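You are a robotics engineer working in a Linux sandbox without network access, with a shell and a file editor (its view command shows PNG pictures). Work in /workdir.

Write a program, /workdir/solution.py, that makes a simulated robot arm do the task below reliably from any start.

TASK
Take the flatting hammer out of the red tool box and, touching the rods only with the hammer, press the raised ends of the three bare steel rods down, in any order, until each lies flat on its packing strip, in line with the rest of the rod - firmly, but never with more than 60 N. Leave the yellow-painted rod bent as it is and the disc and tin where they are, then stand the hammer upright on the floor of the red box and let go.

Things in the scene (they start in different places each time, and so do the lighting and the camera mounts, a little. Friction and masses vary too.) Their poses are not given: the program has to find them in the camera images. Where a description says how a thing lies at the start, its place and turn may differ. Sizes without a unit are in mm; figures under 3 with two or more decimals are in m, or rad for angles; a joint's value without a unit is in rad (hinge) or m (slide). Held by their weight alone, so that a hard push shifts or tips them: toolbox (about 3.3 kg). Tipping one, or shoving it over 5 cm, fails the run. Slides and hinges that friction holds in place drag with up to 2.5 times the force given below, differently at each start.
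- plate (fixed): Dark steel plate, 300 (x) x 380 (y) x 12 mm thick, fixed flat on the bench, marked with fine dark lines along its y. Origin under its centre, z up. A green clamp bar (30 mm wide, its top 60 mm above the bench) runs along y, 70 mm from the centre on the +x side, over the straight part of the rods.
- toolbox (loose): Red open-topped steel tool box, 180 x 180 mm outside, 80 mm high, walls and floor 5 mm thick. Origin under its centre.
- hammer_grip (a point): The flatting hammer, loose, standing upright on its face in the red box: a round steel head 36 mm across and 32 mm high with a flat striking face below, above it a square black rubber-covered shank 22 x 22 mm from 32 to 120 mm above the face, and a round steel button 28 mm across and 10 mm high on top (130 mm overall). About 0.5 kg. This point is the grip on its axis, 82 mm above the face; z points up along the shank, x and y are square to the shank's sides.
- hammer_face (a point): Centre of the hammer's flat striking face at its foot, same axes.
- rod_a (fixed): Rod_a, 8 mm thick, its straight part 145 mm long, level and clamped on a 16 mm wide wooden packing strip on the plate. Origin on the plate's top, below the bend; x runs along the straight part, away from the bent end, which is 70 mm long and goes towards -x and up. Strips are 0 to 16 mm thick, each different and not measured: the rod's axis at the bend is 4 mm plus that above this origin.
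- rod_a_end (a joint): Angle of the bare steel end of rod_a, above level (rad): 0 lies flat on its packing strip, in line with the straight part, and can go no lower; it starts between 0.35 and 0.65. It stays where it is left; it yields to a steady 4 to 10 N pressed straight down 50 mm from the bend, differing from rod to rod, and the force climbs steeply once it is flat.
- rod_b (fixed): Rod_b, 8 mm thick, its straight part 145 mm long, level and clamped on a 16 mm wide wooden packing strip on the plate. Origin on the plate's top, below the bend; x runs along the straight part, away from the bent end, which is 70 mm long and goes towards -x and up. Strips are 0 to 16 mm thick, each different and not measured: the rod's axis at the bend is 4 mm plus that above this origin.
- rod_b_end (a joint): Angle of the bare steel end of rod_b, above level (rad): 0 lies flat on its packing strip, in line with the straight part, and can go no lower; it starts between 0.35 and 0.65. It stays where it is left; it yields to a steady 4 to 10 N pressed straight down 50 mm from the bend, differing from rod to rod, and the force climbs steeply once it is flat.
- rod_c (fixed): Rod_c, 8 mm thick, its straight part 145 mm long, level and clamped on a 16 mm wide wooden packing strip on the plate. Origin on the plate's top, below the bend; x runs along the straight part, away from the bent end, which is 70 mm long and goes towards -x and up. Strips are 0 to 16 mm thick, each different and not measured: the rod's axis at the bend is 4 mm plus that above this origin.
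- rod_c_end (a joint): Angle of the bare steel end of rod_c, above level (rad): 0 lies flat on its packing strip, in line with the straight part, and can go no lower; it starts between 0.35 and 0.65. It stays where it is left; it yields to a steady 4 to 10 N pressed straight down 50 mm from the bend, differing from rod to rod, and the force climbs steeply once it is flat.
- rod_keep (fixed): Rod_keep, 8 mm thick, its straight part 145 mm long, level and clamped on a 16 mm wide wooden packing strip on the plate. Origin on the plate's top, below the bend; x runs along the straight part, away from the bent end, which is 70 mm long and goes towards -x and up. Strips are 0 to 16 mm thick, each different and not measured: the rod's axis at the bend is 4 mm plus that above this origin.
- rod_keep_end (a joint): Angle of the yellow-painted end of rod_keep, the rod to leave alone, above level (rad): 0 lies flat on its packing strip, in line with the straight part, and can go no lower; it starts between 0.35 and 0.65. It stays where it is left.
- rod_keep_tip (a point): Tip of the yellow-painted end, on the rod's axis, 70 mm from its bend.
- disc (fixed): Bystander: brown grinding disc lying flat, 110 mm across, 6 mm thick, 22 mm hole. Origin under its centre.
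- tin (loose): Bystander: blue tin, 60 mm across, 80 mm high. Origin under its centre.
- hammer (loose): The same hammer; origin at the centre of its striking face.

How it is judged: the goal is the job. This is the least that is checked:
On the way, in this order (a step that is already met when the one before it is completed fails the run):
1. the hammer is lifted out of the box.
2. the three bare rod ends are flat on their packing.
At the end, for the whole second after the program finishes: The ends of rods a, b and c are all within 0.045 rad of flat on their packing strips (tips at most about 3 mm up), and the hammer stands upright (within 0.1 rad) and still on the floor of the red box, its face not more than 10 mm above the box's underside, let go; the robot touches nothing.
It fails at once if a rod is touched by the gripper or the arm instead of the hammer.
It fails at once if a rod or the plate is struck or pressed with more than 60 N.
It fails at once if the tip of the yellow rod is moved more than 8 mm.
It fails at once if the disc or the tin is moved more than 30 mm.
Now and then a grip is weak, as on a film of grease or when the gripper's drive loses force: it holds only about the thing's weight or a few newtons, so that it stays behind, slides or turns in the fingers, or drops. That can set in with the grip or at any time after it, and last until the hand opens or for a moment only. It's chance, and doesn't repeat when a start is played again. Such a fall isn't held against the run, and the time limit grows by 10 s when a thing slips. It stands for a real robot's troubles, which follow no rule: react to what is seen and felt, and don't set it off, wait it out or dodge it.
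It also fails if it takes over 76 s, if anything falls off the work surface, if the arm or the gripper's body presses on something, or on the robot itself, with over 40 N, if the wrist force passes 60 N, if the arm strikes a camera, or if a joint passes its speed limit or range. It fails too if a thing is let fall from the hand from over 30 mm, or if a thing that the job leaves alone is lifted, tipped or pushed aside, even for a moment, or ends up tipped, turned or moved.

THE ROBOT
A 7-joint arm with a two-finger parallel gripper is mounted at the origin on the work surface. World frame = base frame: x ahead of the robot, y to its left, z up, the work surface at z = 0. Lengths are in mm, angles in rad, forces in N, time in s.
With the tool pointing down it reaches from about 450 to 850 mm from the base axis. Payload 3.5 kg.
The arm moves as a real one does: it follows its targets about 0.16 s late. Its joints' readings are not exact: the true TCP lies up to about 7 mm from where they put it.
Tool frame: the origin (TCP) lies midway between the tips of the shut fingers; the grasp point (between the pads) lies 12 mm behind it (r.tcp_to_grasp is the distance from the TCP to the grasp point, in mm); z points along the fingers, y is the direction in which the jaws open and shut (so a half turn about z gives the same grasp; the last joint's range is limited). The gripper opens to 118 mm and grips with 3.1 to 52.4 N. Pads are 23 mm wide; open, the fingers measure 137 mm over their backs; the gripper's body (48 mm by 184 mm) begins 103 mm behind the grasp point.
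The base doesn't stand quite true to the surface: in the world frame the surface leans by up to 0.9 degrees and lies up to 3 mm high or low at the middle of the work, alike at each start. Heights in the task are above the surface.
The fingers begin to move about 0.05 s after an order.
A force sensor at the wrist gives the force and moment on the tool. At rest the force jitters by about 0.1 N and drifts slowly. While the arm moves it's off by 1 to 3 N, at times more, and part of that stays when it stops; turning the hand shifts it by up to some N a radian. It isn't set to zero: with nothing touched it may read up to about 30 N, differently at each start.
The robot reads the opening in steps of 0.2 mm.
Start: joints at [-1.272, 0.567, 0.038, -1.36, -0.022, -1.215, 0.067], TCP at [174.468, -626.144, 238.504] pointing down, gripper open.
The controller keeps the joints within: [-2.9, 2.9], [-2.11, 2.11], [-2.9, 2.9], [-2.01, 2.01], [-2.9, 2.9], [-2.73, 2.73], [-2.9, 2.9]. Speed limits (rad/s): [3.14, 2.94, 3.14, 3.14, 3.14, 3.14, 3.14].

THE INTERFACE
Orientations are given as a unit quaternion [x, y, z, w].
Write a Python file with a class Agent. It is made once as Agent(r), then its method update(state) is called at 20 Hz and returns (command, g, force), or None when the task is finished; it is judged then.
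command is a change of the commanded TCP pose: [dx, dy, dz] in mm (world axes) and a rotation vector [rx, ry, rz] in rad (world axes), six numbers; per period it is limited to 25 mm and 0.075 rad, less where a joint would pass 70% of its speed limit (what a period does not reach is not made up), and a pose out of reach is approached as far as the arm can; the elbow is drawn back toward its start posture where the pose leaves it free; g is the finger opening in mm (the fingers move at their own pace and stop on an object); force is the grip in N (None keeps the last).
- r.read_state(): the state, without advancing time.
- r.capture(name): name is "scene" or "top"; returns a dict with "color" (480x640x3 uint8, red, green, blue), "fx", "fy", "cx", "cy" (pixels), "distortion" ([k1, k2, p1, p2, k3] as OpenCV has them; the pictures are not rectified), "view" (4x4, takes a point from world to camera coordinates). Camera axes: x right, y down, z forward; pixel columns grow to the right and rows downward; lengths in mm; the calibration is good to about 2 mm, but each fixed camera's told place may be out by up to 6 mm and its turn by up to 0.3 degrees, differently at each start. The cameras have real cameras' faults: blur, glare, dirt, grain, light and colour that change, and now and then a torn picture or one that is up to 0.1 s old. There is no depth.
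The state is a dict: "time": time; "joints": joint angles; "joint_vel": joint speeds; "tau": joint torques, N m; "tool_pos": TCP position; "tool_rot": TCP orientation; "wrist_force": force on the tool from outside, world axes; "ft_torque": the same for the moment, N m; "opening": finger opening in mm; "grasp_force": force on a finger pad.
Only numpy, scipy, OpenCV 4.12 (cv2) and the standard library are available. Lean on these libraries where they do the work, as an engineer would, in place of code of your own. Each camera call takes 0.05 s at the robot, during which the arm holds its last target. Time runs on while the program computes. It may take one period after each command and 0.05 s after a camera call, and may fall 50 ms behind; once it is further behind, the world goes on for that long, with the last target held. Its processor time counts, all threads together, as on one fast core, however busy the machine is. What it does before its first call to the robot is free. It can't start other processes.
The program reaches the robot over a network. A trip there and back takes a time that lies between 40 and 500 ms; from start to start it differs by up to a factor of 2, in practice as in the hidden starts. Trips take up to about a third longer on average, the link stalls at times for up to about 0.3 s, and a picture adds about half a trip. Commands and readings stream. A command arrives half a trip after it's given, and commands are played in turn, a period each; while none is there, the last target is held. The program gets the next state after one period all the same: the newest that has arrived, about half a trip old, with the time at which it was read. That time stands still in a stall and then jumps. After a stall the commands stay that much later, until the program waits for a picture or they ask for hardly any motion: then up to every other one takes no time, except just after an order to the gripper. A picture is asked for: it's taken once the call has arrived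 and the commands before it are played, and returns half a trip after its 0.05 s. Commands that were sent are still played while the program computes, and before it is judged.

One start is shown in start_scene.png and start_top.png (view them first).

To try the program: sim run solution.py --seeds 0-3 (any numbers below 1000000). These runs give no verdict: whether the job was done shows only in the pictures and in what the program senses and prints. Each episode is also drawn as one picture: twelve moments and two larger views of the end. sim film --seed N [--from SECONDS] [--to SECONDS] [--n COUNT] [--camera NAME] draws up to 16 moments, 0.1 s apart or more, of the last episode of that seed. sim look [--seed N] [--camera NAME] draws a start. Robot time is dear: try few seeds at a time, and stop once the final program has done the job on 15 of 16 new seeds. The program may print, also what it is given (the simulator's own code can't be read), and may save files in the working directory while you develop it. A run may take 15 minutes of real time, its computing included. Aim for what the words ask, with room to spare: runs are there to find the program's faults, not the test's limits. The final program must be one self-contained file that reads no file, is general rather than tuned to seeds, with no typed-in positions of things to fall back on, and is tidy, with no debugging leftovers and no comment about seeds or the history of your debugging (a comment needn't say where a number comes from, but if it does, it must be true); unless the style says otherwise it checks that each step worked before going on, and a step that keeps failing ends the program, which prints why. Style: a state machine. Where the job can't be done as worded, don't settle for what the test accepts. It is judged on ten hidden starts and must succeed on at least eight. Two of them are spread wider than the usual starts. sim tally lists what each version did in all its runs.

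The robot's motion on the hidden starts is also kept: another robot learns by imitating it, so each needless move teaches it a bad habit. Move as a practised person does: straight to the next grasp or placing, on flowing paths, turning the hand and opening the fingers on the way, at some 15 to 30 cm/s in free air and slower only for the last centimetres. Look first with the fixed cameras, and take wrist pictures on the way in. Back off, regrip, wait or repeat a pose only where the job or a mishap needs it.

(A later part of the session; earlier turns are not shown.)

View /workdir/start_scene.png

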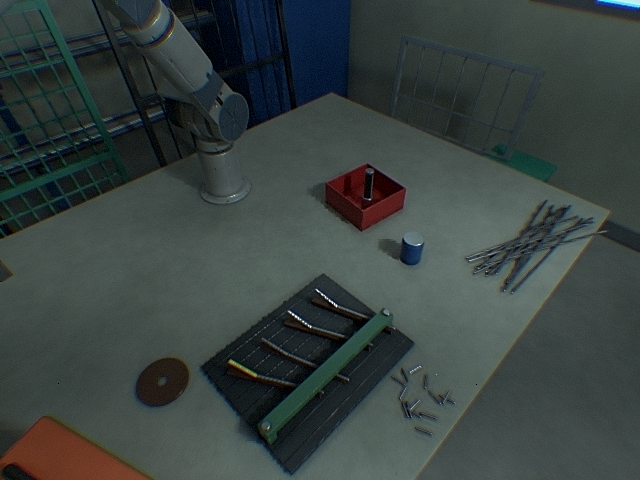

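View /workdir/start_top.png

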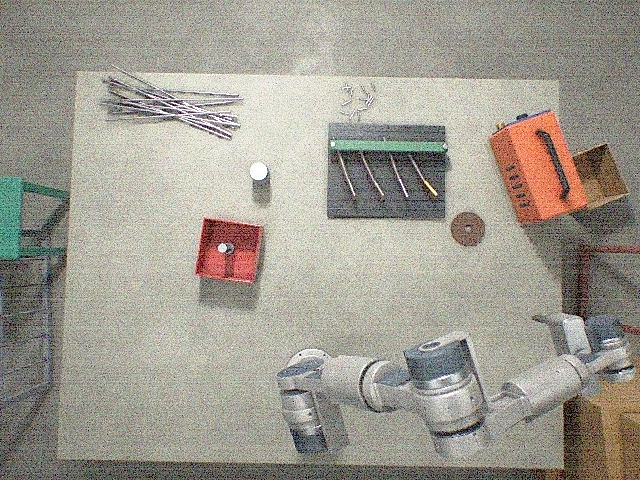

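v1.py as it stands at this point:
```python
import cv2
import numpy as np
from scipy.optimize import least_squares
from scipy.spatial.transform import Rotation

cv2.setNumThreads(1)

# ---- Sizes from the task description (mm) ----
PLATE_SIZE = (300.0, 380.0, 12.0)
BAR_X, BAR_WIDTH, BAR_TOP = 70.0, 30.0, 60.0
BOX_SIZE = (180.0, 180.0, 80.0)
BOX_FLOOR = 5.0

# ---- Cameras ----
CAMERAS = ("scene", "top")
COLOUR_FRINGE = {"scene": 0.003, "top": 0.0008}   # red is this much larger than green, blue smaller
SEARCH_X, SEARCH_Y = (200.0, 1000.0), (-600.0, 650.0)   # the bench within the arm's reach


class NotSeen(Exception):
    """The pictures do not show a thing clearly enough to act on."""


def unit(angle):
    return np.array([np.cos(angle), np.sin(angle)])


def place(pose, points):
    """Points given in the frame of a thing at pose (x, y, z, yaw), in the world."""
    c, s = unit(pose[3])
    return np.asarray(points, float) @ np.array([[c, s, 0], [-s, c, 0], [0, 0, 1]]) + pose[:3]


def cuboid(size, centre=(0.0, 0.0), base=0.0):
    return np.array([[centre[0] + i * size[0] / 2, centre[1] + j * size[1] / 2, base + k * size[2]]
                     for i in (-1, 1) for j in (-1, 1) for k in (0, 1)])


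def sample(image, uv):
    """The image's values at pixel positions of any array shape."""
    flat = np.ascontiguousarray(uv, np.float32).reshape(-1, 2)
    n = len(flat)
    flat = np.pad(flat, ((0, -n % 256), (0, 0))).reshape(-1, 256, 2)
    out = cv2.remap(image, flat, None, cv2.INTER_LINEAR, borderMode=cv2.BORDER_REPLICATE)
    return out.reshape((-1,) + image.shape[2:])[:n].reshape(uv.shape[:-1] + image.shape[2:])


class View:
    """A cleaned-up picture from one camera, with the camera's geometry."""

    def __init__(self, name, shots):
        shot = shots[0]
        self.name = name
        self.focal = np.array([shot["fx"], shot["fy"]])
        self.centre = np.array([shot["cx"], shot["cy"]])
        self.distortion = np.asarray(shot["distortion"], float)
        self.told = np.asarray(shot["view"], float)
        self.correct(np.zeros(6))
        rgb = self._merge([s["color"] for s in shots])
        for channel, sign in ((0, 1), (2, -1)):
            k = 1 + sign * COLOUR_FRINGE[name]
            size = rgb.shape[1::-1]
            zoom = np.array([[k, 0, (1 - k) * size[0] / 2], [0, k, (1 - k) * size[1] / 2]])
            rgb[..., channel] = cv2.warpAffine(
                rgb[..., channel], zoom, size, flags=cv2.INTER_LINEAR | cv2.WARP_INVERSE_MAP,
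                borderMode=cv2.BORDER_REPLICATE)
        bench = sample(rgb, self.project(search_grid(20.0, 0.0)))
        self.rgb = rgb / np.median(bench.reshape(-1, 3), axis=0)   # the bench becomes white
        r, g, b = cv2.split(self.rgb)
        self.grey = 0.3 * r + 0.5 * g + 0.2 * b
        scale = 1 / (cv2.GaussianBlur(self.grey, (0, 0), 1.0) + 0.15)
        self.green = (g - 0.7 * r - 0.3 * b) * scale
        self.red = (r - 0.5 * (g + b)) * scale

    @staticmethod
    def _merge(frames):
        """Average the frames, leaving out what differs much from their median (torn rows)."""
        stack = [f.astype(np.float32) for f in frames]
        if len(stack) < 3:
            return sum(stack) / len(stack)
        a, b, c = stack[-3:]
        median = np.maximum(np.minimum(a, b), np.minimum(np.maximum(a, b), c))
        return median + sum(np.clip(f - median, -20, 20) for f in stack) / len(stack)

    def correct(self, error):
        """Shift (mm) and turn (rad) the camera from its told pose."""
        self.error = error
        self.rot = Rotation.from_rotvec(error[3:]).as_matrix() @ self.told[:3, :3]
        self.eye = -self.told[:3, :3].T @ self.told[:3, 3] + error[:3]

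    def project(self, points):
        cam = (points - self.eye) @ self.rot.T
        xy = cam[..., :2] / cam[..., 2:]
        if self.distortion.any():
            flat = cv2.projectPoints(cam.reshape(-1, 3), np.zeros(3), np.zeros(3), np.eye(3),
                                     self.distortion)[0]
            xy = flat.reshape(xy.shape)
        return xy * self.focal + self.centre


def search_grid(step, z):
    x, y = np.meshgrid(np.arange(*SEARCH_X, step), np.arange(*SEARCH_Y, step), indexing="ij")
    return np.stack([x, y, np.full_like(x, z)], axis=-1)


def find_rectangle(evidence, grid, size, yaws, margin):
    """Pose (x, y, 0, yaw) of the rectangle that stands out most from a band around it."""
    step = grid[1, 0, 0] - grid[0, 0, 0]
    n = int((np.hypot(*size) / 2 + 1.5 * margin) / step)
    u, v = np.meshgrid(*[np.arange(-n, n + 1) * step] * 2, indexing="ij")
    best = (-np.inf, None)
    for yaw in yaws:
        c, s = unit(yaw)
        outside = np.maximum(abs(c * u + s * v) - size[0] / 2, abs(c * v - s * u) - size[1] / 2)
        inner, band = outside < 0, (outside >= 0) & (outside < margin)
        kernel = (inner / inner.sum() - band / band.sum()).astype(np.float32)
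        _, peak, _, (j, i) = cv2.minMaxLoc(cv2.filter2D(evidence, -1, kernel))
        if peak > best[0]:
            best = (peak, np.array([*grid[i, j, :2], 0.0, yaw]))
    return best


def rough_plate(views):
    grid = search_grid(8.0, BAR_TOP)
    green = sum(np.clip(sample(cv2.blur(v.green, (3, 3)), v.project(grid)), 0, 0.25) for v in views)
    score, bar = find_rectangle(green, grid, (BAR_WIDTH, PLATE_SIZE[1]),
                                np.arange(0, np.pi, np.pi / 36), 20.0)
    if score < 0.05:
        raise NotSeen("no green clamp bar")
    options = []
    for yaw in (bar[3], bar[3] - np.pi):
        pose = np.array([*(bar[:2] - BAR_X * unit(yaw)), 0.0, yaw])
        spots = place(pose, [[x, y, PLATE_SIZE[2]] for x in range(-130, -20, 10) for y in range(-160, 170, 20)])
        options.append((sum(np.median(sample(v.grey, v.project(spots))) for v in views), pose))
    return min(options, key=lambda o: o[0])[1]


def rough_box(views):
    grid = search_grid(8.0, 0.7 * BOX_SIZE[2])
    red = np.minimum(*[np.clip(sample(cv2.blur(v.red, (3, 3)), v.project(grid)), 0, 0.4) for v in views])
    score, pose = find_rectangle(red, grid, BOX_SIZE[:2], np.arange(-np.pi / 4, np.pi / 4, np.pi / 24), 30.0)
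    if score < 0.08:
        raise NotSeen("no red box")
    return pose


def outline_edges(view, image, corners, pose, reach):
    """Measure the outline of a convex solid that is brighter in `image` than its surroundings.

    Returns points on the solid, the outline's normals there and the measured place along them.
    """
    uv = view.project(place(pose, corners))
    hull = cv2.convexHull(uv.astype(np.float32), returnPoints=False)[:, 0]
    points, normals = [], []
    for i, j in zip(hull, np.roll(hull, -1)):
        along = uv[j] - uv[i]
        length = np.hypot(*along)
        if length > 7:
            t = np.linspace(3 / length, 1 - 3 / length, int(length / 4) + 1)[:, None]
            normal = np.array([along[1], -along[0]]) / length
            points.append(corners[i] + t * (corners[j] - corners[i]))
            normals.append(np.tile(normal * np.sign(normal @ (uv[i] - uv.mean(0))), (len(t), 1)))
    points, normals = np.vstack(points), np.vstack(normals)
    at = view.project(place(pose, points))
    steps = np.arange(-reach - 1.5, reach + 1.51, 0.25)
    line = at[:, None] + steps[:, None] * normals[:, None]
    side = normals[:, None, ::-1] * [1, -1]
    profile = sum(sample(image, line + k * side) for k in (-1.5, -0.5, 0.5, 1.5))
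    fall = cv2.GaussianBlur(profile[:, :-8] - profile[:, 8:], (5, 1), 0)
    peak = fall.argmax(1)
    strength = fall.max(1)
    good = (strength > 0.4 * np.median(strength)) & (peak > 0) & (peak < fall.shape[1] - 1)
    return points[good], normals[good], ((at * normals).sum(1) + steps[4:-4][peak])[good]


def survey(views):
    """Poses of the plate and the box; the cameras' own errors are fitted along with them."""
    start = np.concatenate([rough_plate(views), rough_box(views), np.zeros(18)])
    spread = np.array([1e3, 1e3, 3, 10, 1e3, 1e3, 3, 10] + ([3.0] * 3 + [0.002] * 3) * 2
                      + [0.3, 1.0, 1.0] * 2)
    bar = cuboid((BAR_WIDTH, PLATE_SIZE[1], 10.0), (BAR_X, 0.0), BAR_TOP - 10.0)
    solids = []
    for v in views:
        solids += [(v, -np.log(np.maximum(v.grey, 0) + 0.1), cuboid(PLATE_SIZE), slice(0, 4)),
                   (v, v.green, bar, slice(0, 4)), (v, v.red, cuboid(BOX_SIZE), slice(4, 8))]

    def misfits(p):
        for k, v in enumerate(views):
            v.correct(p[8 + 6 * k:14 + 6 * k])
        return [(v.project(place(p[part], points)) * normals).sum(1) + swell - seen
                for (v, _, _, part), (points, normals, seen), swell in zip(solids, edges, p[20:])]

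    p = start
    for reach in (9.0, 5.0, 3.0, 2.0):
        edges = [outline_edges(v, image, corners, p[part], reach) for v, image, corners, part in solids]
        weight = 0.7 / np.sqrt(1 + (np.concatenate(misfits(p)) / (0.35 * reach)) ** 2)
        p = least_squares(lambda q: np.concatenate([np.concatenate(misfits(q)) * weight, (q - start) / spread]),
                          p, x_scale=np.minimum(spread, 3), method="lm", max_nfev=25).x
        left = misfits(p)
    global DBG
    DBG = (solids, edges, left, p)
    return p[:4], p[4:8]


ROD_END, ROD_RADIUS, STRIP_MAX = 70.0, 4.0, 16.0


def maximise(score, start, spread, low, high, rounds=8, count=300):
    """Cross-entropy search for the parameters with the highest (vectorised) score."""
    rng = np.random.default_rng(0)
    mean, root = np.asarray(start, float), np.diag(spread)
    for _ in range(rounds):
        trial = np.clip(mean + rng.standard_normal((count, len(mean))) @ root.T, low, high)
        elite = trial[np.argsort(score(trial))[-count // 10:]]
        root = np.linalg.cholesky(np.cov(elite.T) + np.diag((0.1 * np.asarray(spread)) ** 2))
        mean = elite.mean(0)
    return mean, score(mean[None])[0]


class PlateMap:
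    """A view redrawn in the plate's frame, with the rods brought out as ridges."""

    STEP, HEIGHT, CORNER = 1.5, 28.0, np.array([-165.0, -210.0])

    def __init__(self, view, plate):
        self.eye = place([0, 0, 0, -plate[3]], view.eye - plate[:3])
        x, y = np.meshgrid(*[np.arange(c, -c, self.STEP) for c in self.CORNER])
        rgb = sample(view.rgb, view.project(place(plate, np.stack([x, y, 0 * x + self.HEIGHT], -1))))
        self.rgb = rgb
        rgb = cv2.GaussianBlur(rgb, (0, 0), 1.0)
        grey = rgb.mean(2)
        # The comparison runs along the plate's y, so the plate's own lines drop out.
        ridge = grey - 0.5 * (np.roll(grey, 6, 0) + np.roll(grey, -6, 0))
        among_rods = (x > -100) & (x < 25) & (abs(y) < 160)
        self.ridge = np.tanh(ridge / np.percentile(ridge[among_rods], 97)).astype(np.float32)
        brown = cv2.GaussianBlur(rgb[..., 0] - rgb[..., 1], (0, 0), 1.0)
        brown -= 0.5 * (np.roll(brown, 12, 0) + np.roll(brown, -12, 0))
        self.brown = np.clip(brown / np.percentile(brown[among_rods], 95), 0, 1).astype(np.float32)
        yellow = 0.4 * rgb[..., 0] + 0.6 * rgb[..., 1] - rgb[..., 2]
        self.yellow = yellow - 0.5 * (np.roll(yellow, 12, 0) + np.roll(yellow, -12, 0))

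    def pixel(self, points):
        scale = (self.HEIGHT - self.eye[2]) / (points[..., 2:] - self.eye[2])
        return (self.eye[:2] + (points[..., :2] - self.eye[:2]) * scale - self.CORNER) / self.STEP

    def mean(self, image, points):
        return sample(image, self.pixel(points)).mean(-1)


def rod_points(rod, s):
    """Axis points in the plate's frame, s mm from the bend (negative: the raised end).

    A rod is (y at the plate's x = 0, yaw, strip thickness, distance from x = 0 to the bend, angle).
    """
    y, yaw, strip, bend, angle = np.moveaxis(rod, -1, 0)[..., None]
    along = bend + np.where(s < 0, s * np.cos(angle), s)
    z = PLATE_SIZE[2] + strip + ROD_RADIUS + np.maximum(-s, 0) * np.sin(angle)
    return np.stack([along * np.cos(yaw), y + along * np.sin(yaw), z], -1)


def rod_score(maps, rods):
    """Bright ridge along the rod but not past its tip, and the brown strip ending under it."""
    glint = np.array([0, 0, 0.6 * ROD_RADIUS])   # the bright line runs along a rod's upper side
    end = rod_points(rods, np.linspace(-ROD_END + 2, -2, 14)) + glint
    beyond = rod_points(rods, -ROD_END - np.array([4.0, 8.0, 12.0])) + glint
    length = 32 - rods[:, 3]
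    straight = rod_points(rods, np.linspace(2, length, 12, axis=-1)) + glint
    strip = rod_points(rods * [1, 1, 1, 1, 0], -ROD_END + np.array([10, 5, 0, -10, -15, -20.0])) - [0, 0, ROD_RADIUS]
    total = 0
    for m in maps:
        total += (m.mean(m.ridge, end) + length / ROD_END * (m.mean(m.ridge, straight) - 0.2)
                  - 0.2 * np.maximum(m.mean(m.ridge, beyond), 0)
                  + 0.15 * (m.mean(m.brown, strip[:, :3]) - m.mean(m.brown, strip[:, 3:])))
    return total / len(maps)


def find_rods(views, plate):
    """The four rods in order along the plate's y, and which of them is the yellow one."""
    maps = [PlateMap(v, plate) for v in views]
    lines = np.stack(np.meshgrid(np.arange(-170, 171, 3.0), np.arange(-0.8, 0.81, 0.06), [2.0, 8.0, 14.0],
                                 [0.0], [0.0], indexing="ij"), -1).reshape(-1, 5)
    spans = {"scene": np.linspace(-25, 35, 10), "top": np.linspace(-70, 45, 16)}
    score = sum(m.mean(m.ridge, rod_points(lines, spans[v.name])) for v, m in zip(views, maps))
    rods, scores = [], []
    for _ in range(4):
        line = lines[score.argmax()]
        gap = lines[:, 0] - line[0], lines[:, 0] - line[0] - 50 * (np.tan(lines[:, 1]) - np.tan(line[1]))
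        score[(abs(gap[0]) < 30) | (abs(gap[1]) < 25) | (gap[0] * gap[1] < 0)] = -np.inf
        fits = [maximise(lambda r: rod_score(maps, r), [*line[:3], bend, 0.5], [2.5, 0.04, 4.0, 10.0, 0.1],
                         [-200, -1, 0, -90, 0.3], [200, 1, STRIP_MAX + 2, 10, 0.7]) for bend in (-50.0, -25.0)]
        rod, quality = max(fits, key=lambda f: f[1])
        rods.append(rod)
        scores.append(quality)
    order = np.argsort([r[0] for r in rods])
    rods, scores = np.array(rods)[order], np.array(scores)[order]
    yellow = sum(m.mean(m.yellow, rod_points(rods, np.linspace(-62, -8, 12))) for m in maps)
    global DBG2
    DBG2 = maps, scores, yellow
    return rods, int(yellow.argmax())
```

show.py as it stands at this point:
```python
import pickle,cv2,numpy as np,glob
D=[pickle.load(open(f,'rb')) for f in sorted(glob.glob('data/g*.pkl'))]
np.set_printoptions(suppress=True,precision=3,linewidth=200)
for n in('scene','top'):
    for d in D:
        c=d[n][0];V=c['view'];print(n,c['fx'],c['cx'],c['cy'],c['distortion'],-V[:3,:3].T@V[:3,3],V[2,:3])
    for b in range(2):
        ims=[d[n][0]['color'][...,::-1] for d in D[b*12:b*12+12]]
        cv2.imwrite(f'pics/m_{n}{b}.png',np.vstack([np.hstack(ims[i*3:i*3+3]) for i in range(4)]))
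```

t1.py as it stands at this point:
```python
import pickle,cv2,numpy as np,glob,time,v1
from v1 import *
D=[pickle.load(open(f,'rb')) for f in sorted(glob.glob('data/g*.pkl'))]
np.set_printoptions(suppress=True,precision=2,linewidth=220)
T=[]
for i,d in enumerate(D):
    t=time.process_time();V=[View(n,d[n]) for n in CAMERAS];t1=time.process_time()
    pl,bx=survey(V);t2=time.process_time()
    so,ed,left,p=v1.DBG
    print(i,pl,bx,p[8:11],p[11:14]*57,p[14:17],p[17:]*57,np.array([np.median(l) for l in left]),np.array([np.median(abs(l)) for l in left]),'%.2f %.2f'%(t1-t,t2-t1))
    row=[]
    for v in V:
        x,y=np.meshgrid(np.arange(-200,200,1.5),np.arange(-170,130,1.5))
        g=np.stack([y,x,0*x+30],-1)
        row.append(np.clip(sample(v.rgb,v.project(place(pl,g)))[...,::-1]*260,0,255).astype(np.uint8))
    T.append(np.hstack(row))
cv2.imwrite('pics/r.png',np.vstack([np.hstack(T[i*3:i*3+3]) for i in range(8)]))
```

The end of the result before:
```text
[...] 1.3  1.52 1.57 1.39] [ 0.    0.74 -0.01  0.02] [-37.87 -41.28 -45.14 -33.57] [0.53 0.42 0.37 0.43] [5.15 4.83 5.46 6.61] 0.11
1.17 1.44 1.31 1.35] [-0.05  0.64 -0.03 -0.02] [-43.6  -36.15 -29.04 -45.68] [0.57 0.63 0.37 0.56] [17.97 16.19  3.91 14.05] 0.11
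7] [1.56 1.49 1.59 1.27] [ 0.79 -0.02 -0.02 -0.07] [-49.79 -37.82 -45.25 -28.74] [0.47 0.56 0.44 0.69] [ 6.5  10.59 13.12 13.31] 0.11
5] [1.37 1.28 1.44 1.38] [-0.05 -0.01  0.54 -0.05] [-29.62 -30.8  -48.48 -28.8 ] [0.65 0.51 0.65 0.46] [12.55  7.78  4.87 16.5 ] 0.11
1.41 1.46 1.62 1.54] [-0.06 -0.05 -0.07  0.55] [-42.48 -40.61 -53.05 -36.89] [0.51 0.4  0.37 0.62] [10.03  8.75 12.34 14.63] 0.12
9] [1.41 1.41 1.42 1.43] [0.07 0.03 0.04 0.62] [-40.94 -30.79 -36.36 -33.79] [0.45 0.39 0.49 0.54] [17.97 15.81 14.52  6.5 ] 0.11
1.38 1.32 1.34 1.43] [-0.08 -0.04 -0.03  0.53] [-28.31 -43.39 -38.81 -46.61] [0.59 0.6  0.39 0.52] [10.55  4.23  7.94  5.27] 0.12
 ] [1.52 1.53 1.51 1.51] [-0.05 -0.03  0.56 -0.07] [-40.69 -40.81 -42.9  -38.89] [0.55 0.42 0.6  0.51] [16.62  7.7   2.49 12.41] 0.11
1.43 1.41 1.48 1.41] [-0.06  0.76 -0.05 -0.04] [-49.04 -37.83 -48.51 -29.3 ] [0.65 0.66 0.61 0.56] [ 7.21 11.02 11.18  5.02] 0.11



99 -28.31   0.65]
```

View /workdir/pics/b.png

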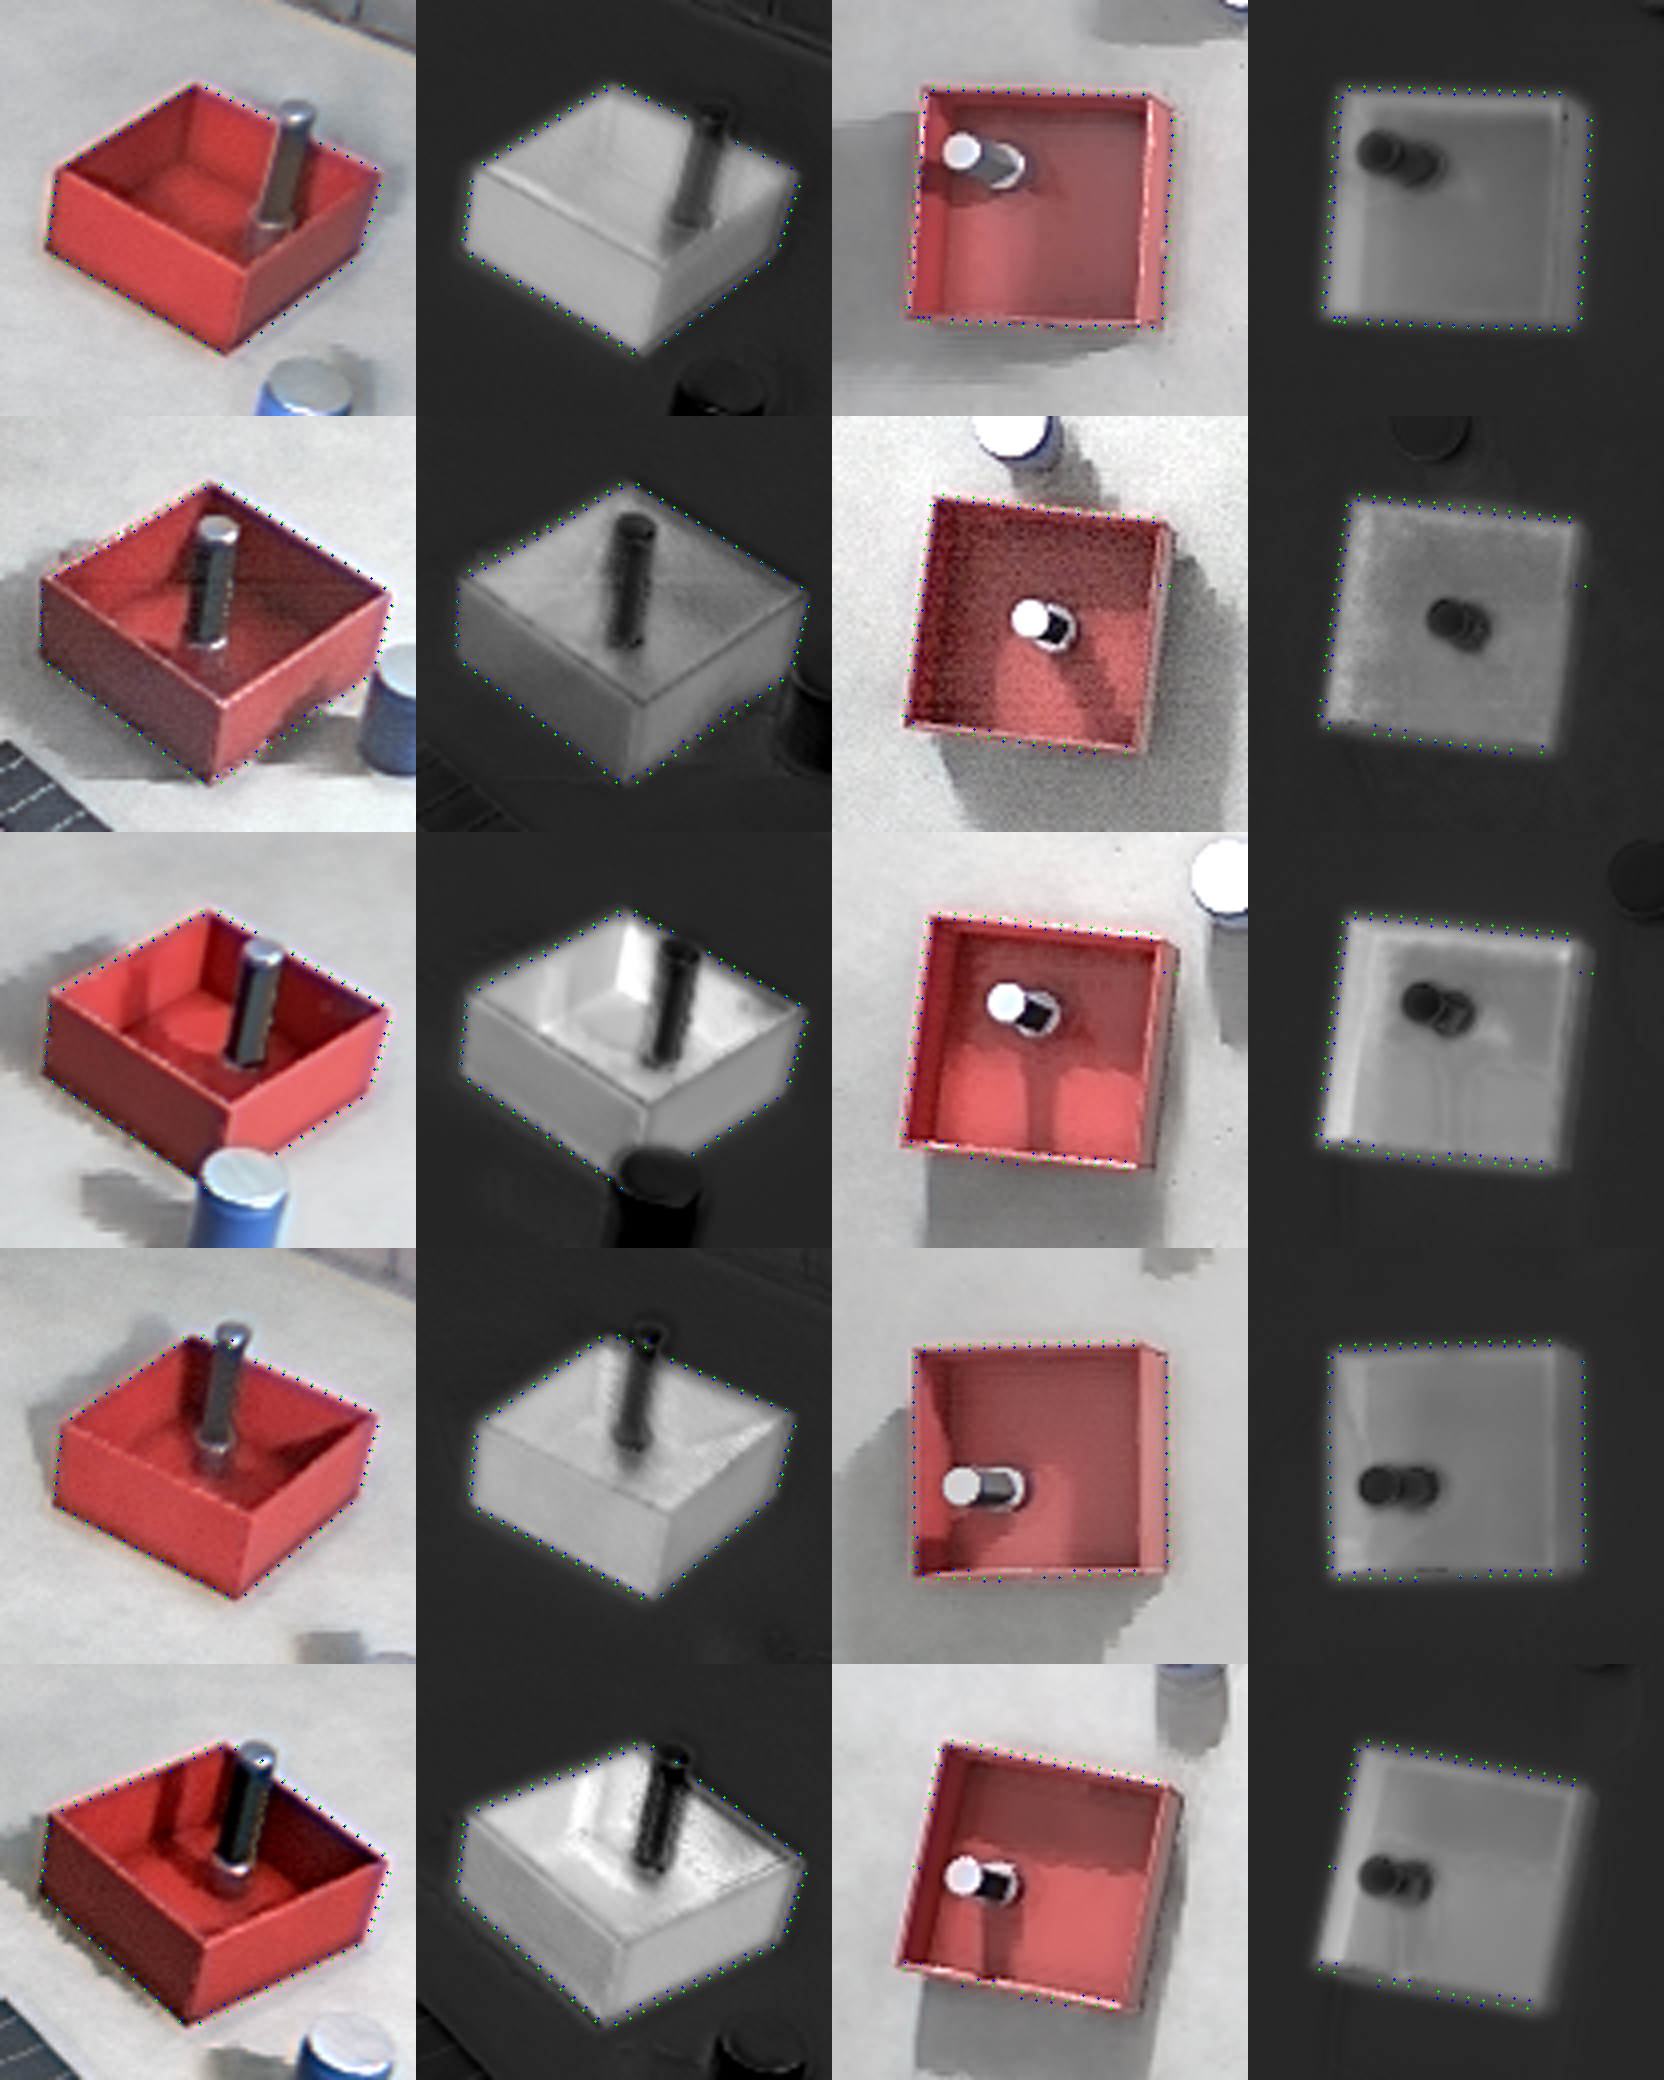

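```bash
cd /workdir; python3 - <<'E'
s=open('v1.py').read()
s=s.replace("(v, v.red, cuboid(BOX_SIZE)","(v, 0.3 * np.minimum(v.red, 0.5) - v.rgb[..., 1], cuboid(BOX_SIZE)")
s=s.replace("[0.3, 1.0, 1.0] * 2","[0.3, 1.0, 0.3] * 2")
s+='''

HEAD_RADIUS, HEAD_TOP, SHANK, SHANK_TOP, BUTTON_RADIUS, HAMMER_TOP = 18.0, 32.0, 22.0, 120.0, 14.0, 130.0


def ring(radius, z, count=16):
    a = np.arange(count) * 2 * np.pi / count
    return np.stack([radius * np.cos(a), radius * np.sin(a), np.full(count, z)], -1)


class HammerPatch:
    """The pixels around a standing hammer, to compare with drawings of it."""

    FINE = 4

    def __init__(self, view, foot):
        self.view = view
        hull = view.project(foot + np.vstack([ring(HEAD_RADIUS + 3, HEAD_TOP - 6), ring(HEAD_RADIUS + 3, HAMMER_TOP - 6)]))
        self.corner = np.floor(hull.min(0)).astype(int) - 4
        self.size = np.ceil(hull.max(0)).astype(int) + 5 - self.corner
        mask = np.zeros(self.size[::-1], np.uint8)
        cv2.fillConvexPoly(mask, cv2.convexHull(np.round(hull - self.corner).astype(np.int32)), 1)
        self.mask = mask > 0
        v, u = np.nonzero(self.mask)
        self.seen = sample(view.grey, np.stack([u, v], -1) + self.corner)
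        u, v = (u - u.mean()) / u.std(), (v - v.mean()) / v.std()
        self.backdrop = np.stack([1 + 0 * u, u, v, u * v, u * u, v * v], -1)

    def misfit(self, pose):
        """What is left when each visible surface of the drawing gets its best-fitting shade."""
        parts = [np.vstack([ring(HEAD_RADIUS, 0), ring(HEAD_RADIUS, HEAD_TOP)]), ring(HEAD_RADIUS, HEAD_TOP)]
        for k in range(4):
            if unit(pose[3] + k * np.pi / 2) @ (self.view.eye - pose[:3])[:2] > SHANK / 2:
                parts.append(place([0, 0, 0, k * np.pi / 2], cuboid((0, SHANK, SHANK_TOP - HEAD_TOP), (SHANK / 2, 0), HEAD_TOP)))
        parts += [np.vstack([ring(BUTTON_RADIUS, SHANK_TOP), ring(BUTTON_RADIUS, HAMMER_TOP)]), ring(BUTTON_RADIUS, HAMMER_TOP)]
        labels = np.zeros(self.size[::-1] * self.FINE, np.uint8)
        for k, part in enumerate(parts):
            uv = (self.view.project(place(pose, part)) - self.corner + 0.5) * self.FINE - 0.5
            cv2.fillConvexPoly(labels, cv2.convexHull(np.round(uv * 16).astype(np.int32)), k + 1, shift=4)
        cover = np.eye(len(parts) + 1, dtype=np.float32)[labels]
        cover = cover.reshape(self.size[1], self.FINE, self.size[0], self.FINE, -1).mean((1, 3))
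        cover = cv2.GaussianBlur(cover, (0, 0), 0.55)[self.mask]
        basis = np.hstack([cover[:, :1] * self.backdrop, cover[:, 1:]])
        shades = np.linalg.solve(basis.T @ basis + 1e-3 * np.eye(basis.shape[1]), basis.T @ self.seen)
        return np.log(np.mean((basis @ shades - self.seen) ** 2))


def find_hammer(views, box):
    """Pose (x, y, z, yaw) of the hammer standing in the box."""
    span = np.arange(-70, 70.1, 2.0)
    feet = place(box, np.stack(np.meshgrid(span, span, [BOX_FLOOR]), -1).reshape(-1, 3))
    scene, top = views
    button = cv2.GaussianBlur(top.rgb[..., 1], (0, 0), 2.5)
    axis = np.array([[0, 0, z] for z in (45, 65, 85, 105, 125.0)])
    score = sample(button, top.project(feet + [0, 0, HAMMER_TOP]))
    for v in views:
        red = cv2.GaussianBlur(v.red, (0, 0), 1.5)
        level = np.median(sample(red, v.project(feet + [0, 0, 60])))
        score = score - sample(red, v.project(feet[:, None] + axis)).mean(1) / level
    foot = feet[score.argmax()]
    yaws = np.arange(12) * np.pi / 24
    misfits, feet = [], []
    for v in views:
        patch = HammerPatch(v, foot)
        across = unit(np.arctan2(*(v.eye - foot)[1::-1]) + np.pi / 2)
        pose = np.array([*foot, 0.0])
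        for step in (2.5, 1.0):
            for way in (across, across[::-1] * [1, -1]):
                move = np.array([*way, 0, 0]) * step
                pose = pose + move * lowest([patch.misfit(pose + k * move) for k in (-1, 0, 1)], 1.5)
            table = [patch.misfit([*pose[:3], yaw]) for yaw in yaws]
            pose[3] = yaws[np.argmin(table)]
        misfits.append(np.array(table))
        feet.append(pose)
    global DBG3
    DBG3 = misfits, feet, foot, score.max()
    total = sum(misfits)
    k = total.argmin()
    yaw = (k + lowest(total[np.arange(k - 1, k + 2) % len(yaws)], 1.0)) * yaws[1]
    return np.array([*np.mean(feet, 0)[:3], yaw])


def lowest(values, limit):
    """Where the parabola through values at -1, 0 and 1 is lowest, within the limit."""
    a, b, c = values
    return np.clip(0.5 * (a - c) / max(a - 2 * b + c, 1e-9), -limit, limit)
'''
open('v1.py','w').write(s)
E
cat > t4.py <<'E'
import pickle,cv2,numpy as np,glob,time,v1
from v1 import *
D=[pickle.load(open(f,'rb')) for f in sorted(glob.glob('data/g*.pkl'))]
np.set_printoptions(suppress=True,precision=1,linewidth=220)
T=[]
for i,d in enumerate(D):
    V=[View(n,d[n]) for n in CAMERAS]
    pl,bx=survey(V);so,ed,left,p=v1.DBG;t=time.process_time()
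    h=find_hammer(V,bx);t=time.process_time()-t
    m,f,foot,sc=v1.DBG3
    print(i,bx[:3],'%.2f %.2f'%(np.median(abs(left[2])),np.median(abs(left[5]))),place([0,0,0,-bx[3]],h[:3]-bx[:3])[:2],(f[0][:3]-foot)[:2],(f[1][:3]-foot)[:2],'yaw s %.0f t %.0f all %.0f rel %.0f'%(f[0][3]*57.3,f[1][3]*57.3,h[3]*57.3,(h[3]-bx[3])*57.3%90),'depth %.2f %.2f sc %.2f t %.2f'%(np.ptp(m[0]),np.ptp(m[1]),sc,t))
    row=[]
    for v in V:
        c=v.project(h[:3]+[0,0,75]).astype(int)-20
        im=cv2.resize(np.clip(v.grey[c[1]:c[1]+40,c[0]:c[0]+40],0,1.3)**.7*210,None,fx=6,fy=6,interpolation=cv2.INTER_CUBIC).clip(0,255).astype(np.uint8)
        im=cv2.merge([im]*3)
        for q in v.project(place(h,cuboid((22,22,88),base=32))): cv2.circle(im,tuple(((q-c)*6+3).astype(int)),2,(0,0,255),-1)
        row.append(im)
    T.append(np.hstack(row))
cv2.imwrite('pics/r.png',np.vstack([np.hstack(T[i*4:i*4+4]) for i in range(6)]))
E
OMP_NUM_THREADS=1 python3 t4.py
```

View /workdir/pics/r.png

```text
0 [576.9 302.2   1.1] 0.28 0.14 [-13.4  15. ] [-1.4 -2.2] [-1.  -0.2] yaw s 60 t 53 all 57 rel 49 depth 0.38 0.63 sc 0.97 t 0.06
1 [515.9 404.1  -0.7] 0.16 0.45 [34.3 41.6] [1.2 3. ] [-0.4  0.1] yaw s 15 t 30 all 29 rel 32 depth 0.26 0.46 sc 0.87 t 0.06
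2 [544.  345.7  -1. ] 0.15 0.65 [-18.1  33. ] [-0.6 -3.7] [-1. -2.] yaw s 60 t 60 all 58 rel 73 depth 0.34 0.73 sc 0.85 t 0.06
3 [429.4 330.4  -3.1] 0.18 0.11 [-25.    1.4] [-1.6 -1.6] [-0.5  0.9] yaw s 60 t 53 all 54 rel 65 depth 0.42 1.04 sc 0.91 t 0.05
4 [544.7 222.1   0. ] 0.16 0.18 [-29.8 -25.6] [-1.1  1.1] [ 1.7 -0.4] yaw s 23 t 45 all 43 rel 54 depth 0.19 1.11 sc 1.04 t 0.06
5 [556.3 230.8  -0.3] 0.18 0.30 [  5.8 -34.6] [-1.5  0.7] [1.9 2.1] yaw s 53 t 45 all 44 rel 59 depth 0.14 0.59 sc 1.04 t 0.06
6 [502.9 228.6  -2.1] 0.24 0.33 [-0.2 -5.6] [-0.9 -1.6] [ 0.3 -1.5] yaw s 68 t 68 all 68 rel 73 depth 0.36 0.84 sc 1.30 t 0.06
7 [558.9 326.8  -0.4] 0.29 0.30 [26.5 20.1] [-0.4 -2.8] [-1.8 -1.5] yaw s 0 t 15 all 11 rel 90 depth 0.31 0.26 sc 0.95 t 0.06
8 [504.8 333.4  -3.2] 0.16 0.85 [20.7 15.1] [-2.3  4.7] [-0.2 -2.3] yaw s 53 t 60 all 58 rel 62 depth 0.40 0.81 sc 1.23 t 0.06
9 [524.9 307.9   0.6] 0.27 0.21 [ 2.1 12.6] [-1.5 -0.6] [1.4 1.9] yaw s 23 t 30 all 28 rel 14 depth 0.18 0.84 sc 0.83 t 0.06
10 [399.1 252.9  -0.3] 0.32 0.40 [1.2 8.1] [ 2.1 -2.7] [ 1.  -0.5] yaw s 83 t 0 all -1 rel 77 depth 0.28 0.88 sc 1.16 t 0.05
11 [443.  408.4  -1.7] 0.12 0.05 [-16.2 -17.9] [ 1.1 -1.9] [ 1.5 -2.5] yaw s 0 t 8 all 8 rel 20 depth 0.20 0.26 sc 0.87 t 0.06
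12 [573.4 272.6  -2.4] 0.15 0.34 [22.6 31.7] [-2.6  2.2] [0.7 1.6] yaw s 8 t 8 all 5 rel 18 depth 0.10 0.72 sc 1.11 t 0.06
13 [547.4 336.3  -1.5] 0.15 0.32 [ 14.4 -12.6] [ 0.5 -1.9] [-0.   0.6] yaw s 75 t 68 all 72 rel 89 depth 0.14 0.21 sc 1.20 t 0.06
14 [574.9 329.3  -0.1] 0.17 0.48 [-29.7  10. ] [ 1.3 -3.1] [-0.2 -0.7] yaw s 45 t 45 all 46 rel 39 depth 0.26 1.30 sc 1.08 t 0.06
15 [555.7 407.4  -0.3] 0.07 0.25 [-7.1 36.6] [-6.3  3. ] [ 0.1 -1.3] yaw s 45 t 23 all 26 rel 31 depth 0.06 0.75 sc 0.97 t 0.06
16 [551.9 313.4  -1.1] 0.15 0.35 [ 36.3 -29.6] [-1.5  5.1] [ 0.9 -0.3] yaw s 68 t 60 all 59 rel 47 depth 0.11 0.24 sc 1.22 t 0.06
17 [476.3 386.   -1.5] 0.18 0.31 [-0.3 14. ] [-1.8 -3.5] [-2.5 -0.8] yaw s 75 t 68 all 71 rel 67 depth 0.28 1.24 sc 0.97 t 0.06
18 [436.7 404.6  -1.2] 0.19 0.58 [-23.   37.9] [-2.5  4.6] [ 0.4 -0.9] yaw s 30 t 30 all 31 rel 28 depth 0.27 0.54 sc 0.86 t 0.05
19 [548.7 269.9  -1. ] 0.22 0.22 [11.5 16.2] [-0.1  0.4] [-0.8 -0.1] yaw s 15 t 38 all 39 rel 38 depth 0.05 0.62 sc 0.96 t 0.06
20 [430.8 293.7  -1. ] 0.30 0.51 [  7.4 -27.5] [ 0.6 -2.2] [-1. -1.] yaw s 8 t 83 all 8 rel 81 depth 0.14 0.11 sc 1.08 t 0.05
21 [378.1 407.3  -0.2] 0.11 0.13 [13.2 21. ] [-1.6 -1.7] [-0.4  0. ] yaw s 83 t 30 all 33 rel 47 depth 0.09 0.58 sc 0.98 t 0.05
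22 [524.3 416.3  -1.8] 0.26 0.11 [ 4.1 39.5] [-3.5 -1.5] [-0.1 -0.3] yaw s 83 t 68 all 66 rel 54 depth 0.15 1.09 sc 1.27 t 0.06
23 [485.6 318.6  -0.5] 0.15 0.85 [-11.3  37.9] [ 0.4 -3.1] [ 0.2 -1.4] yaw s 75 t 68 all 65 rel 75 depth 0.28 1.03 sc 1.03 t 0.06
```

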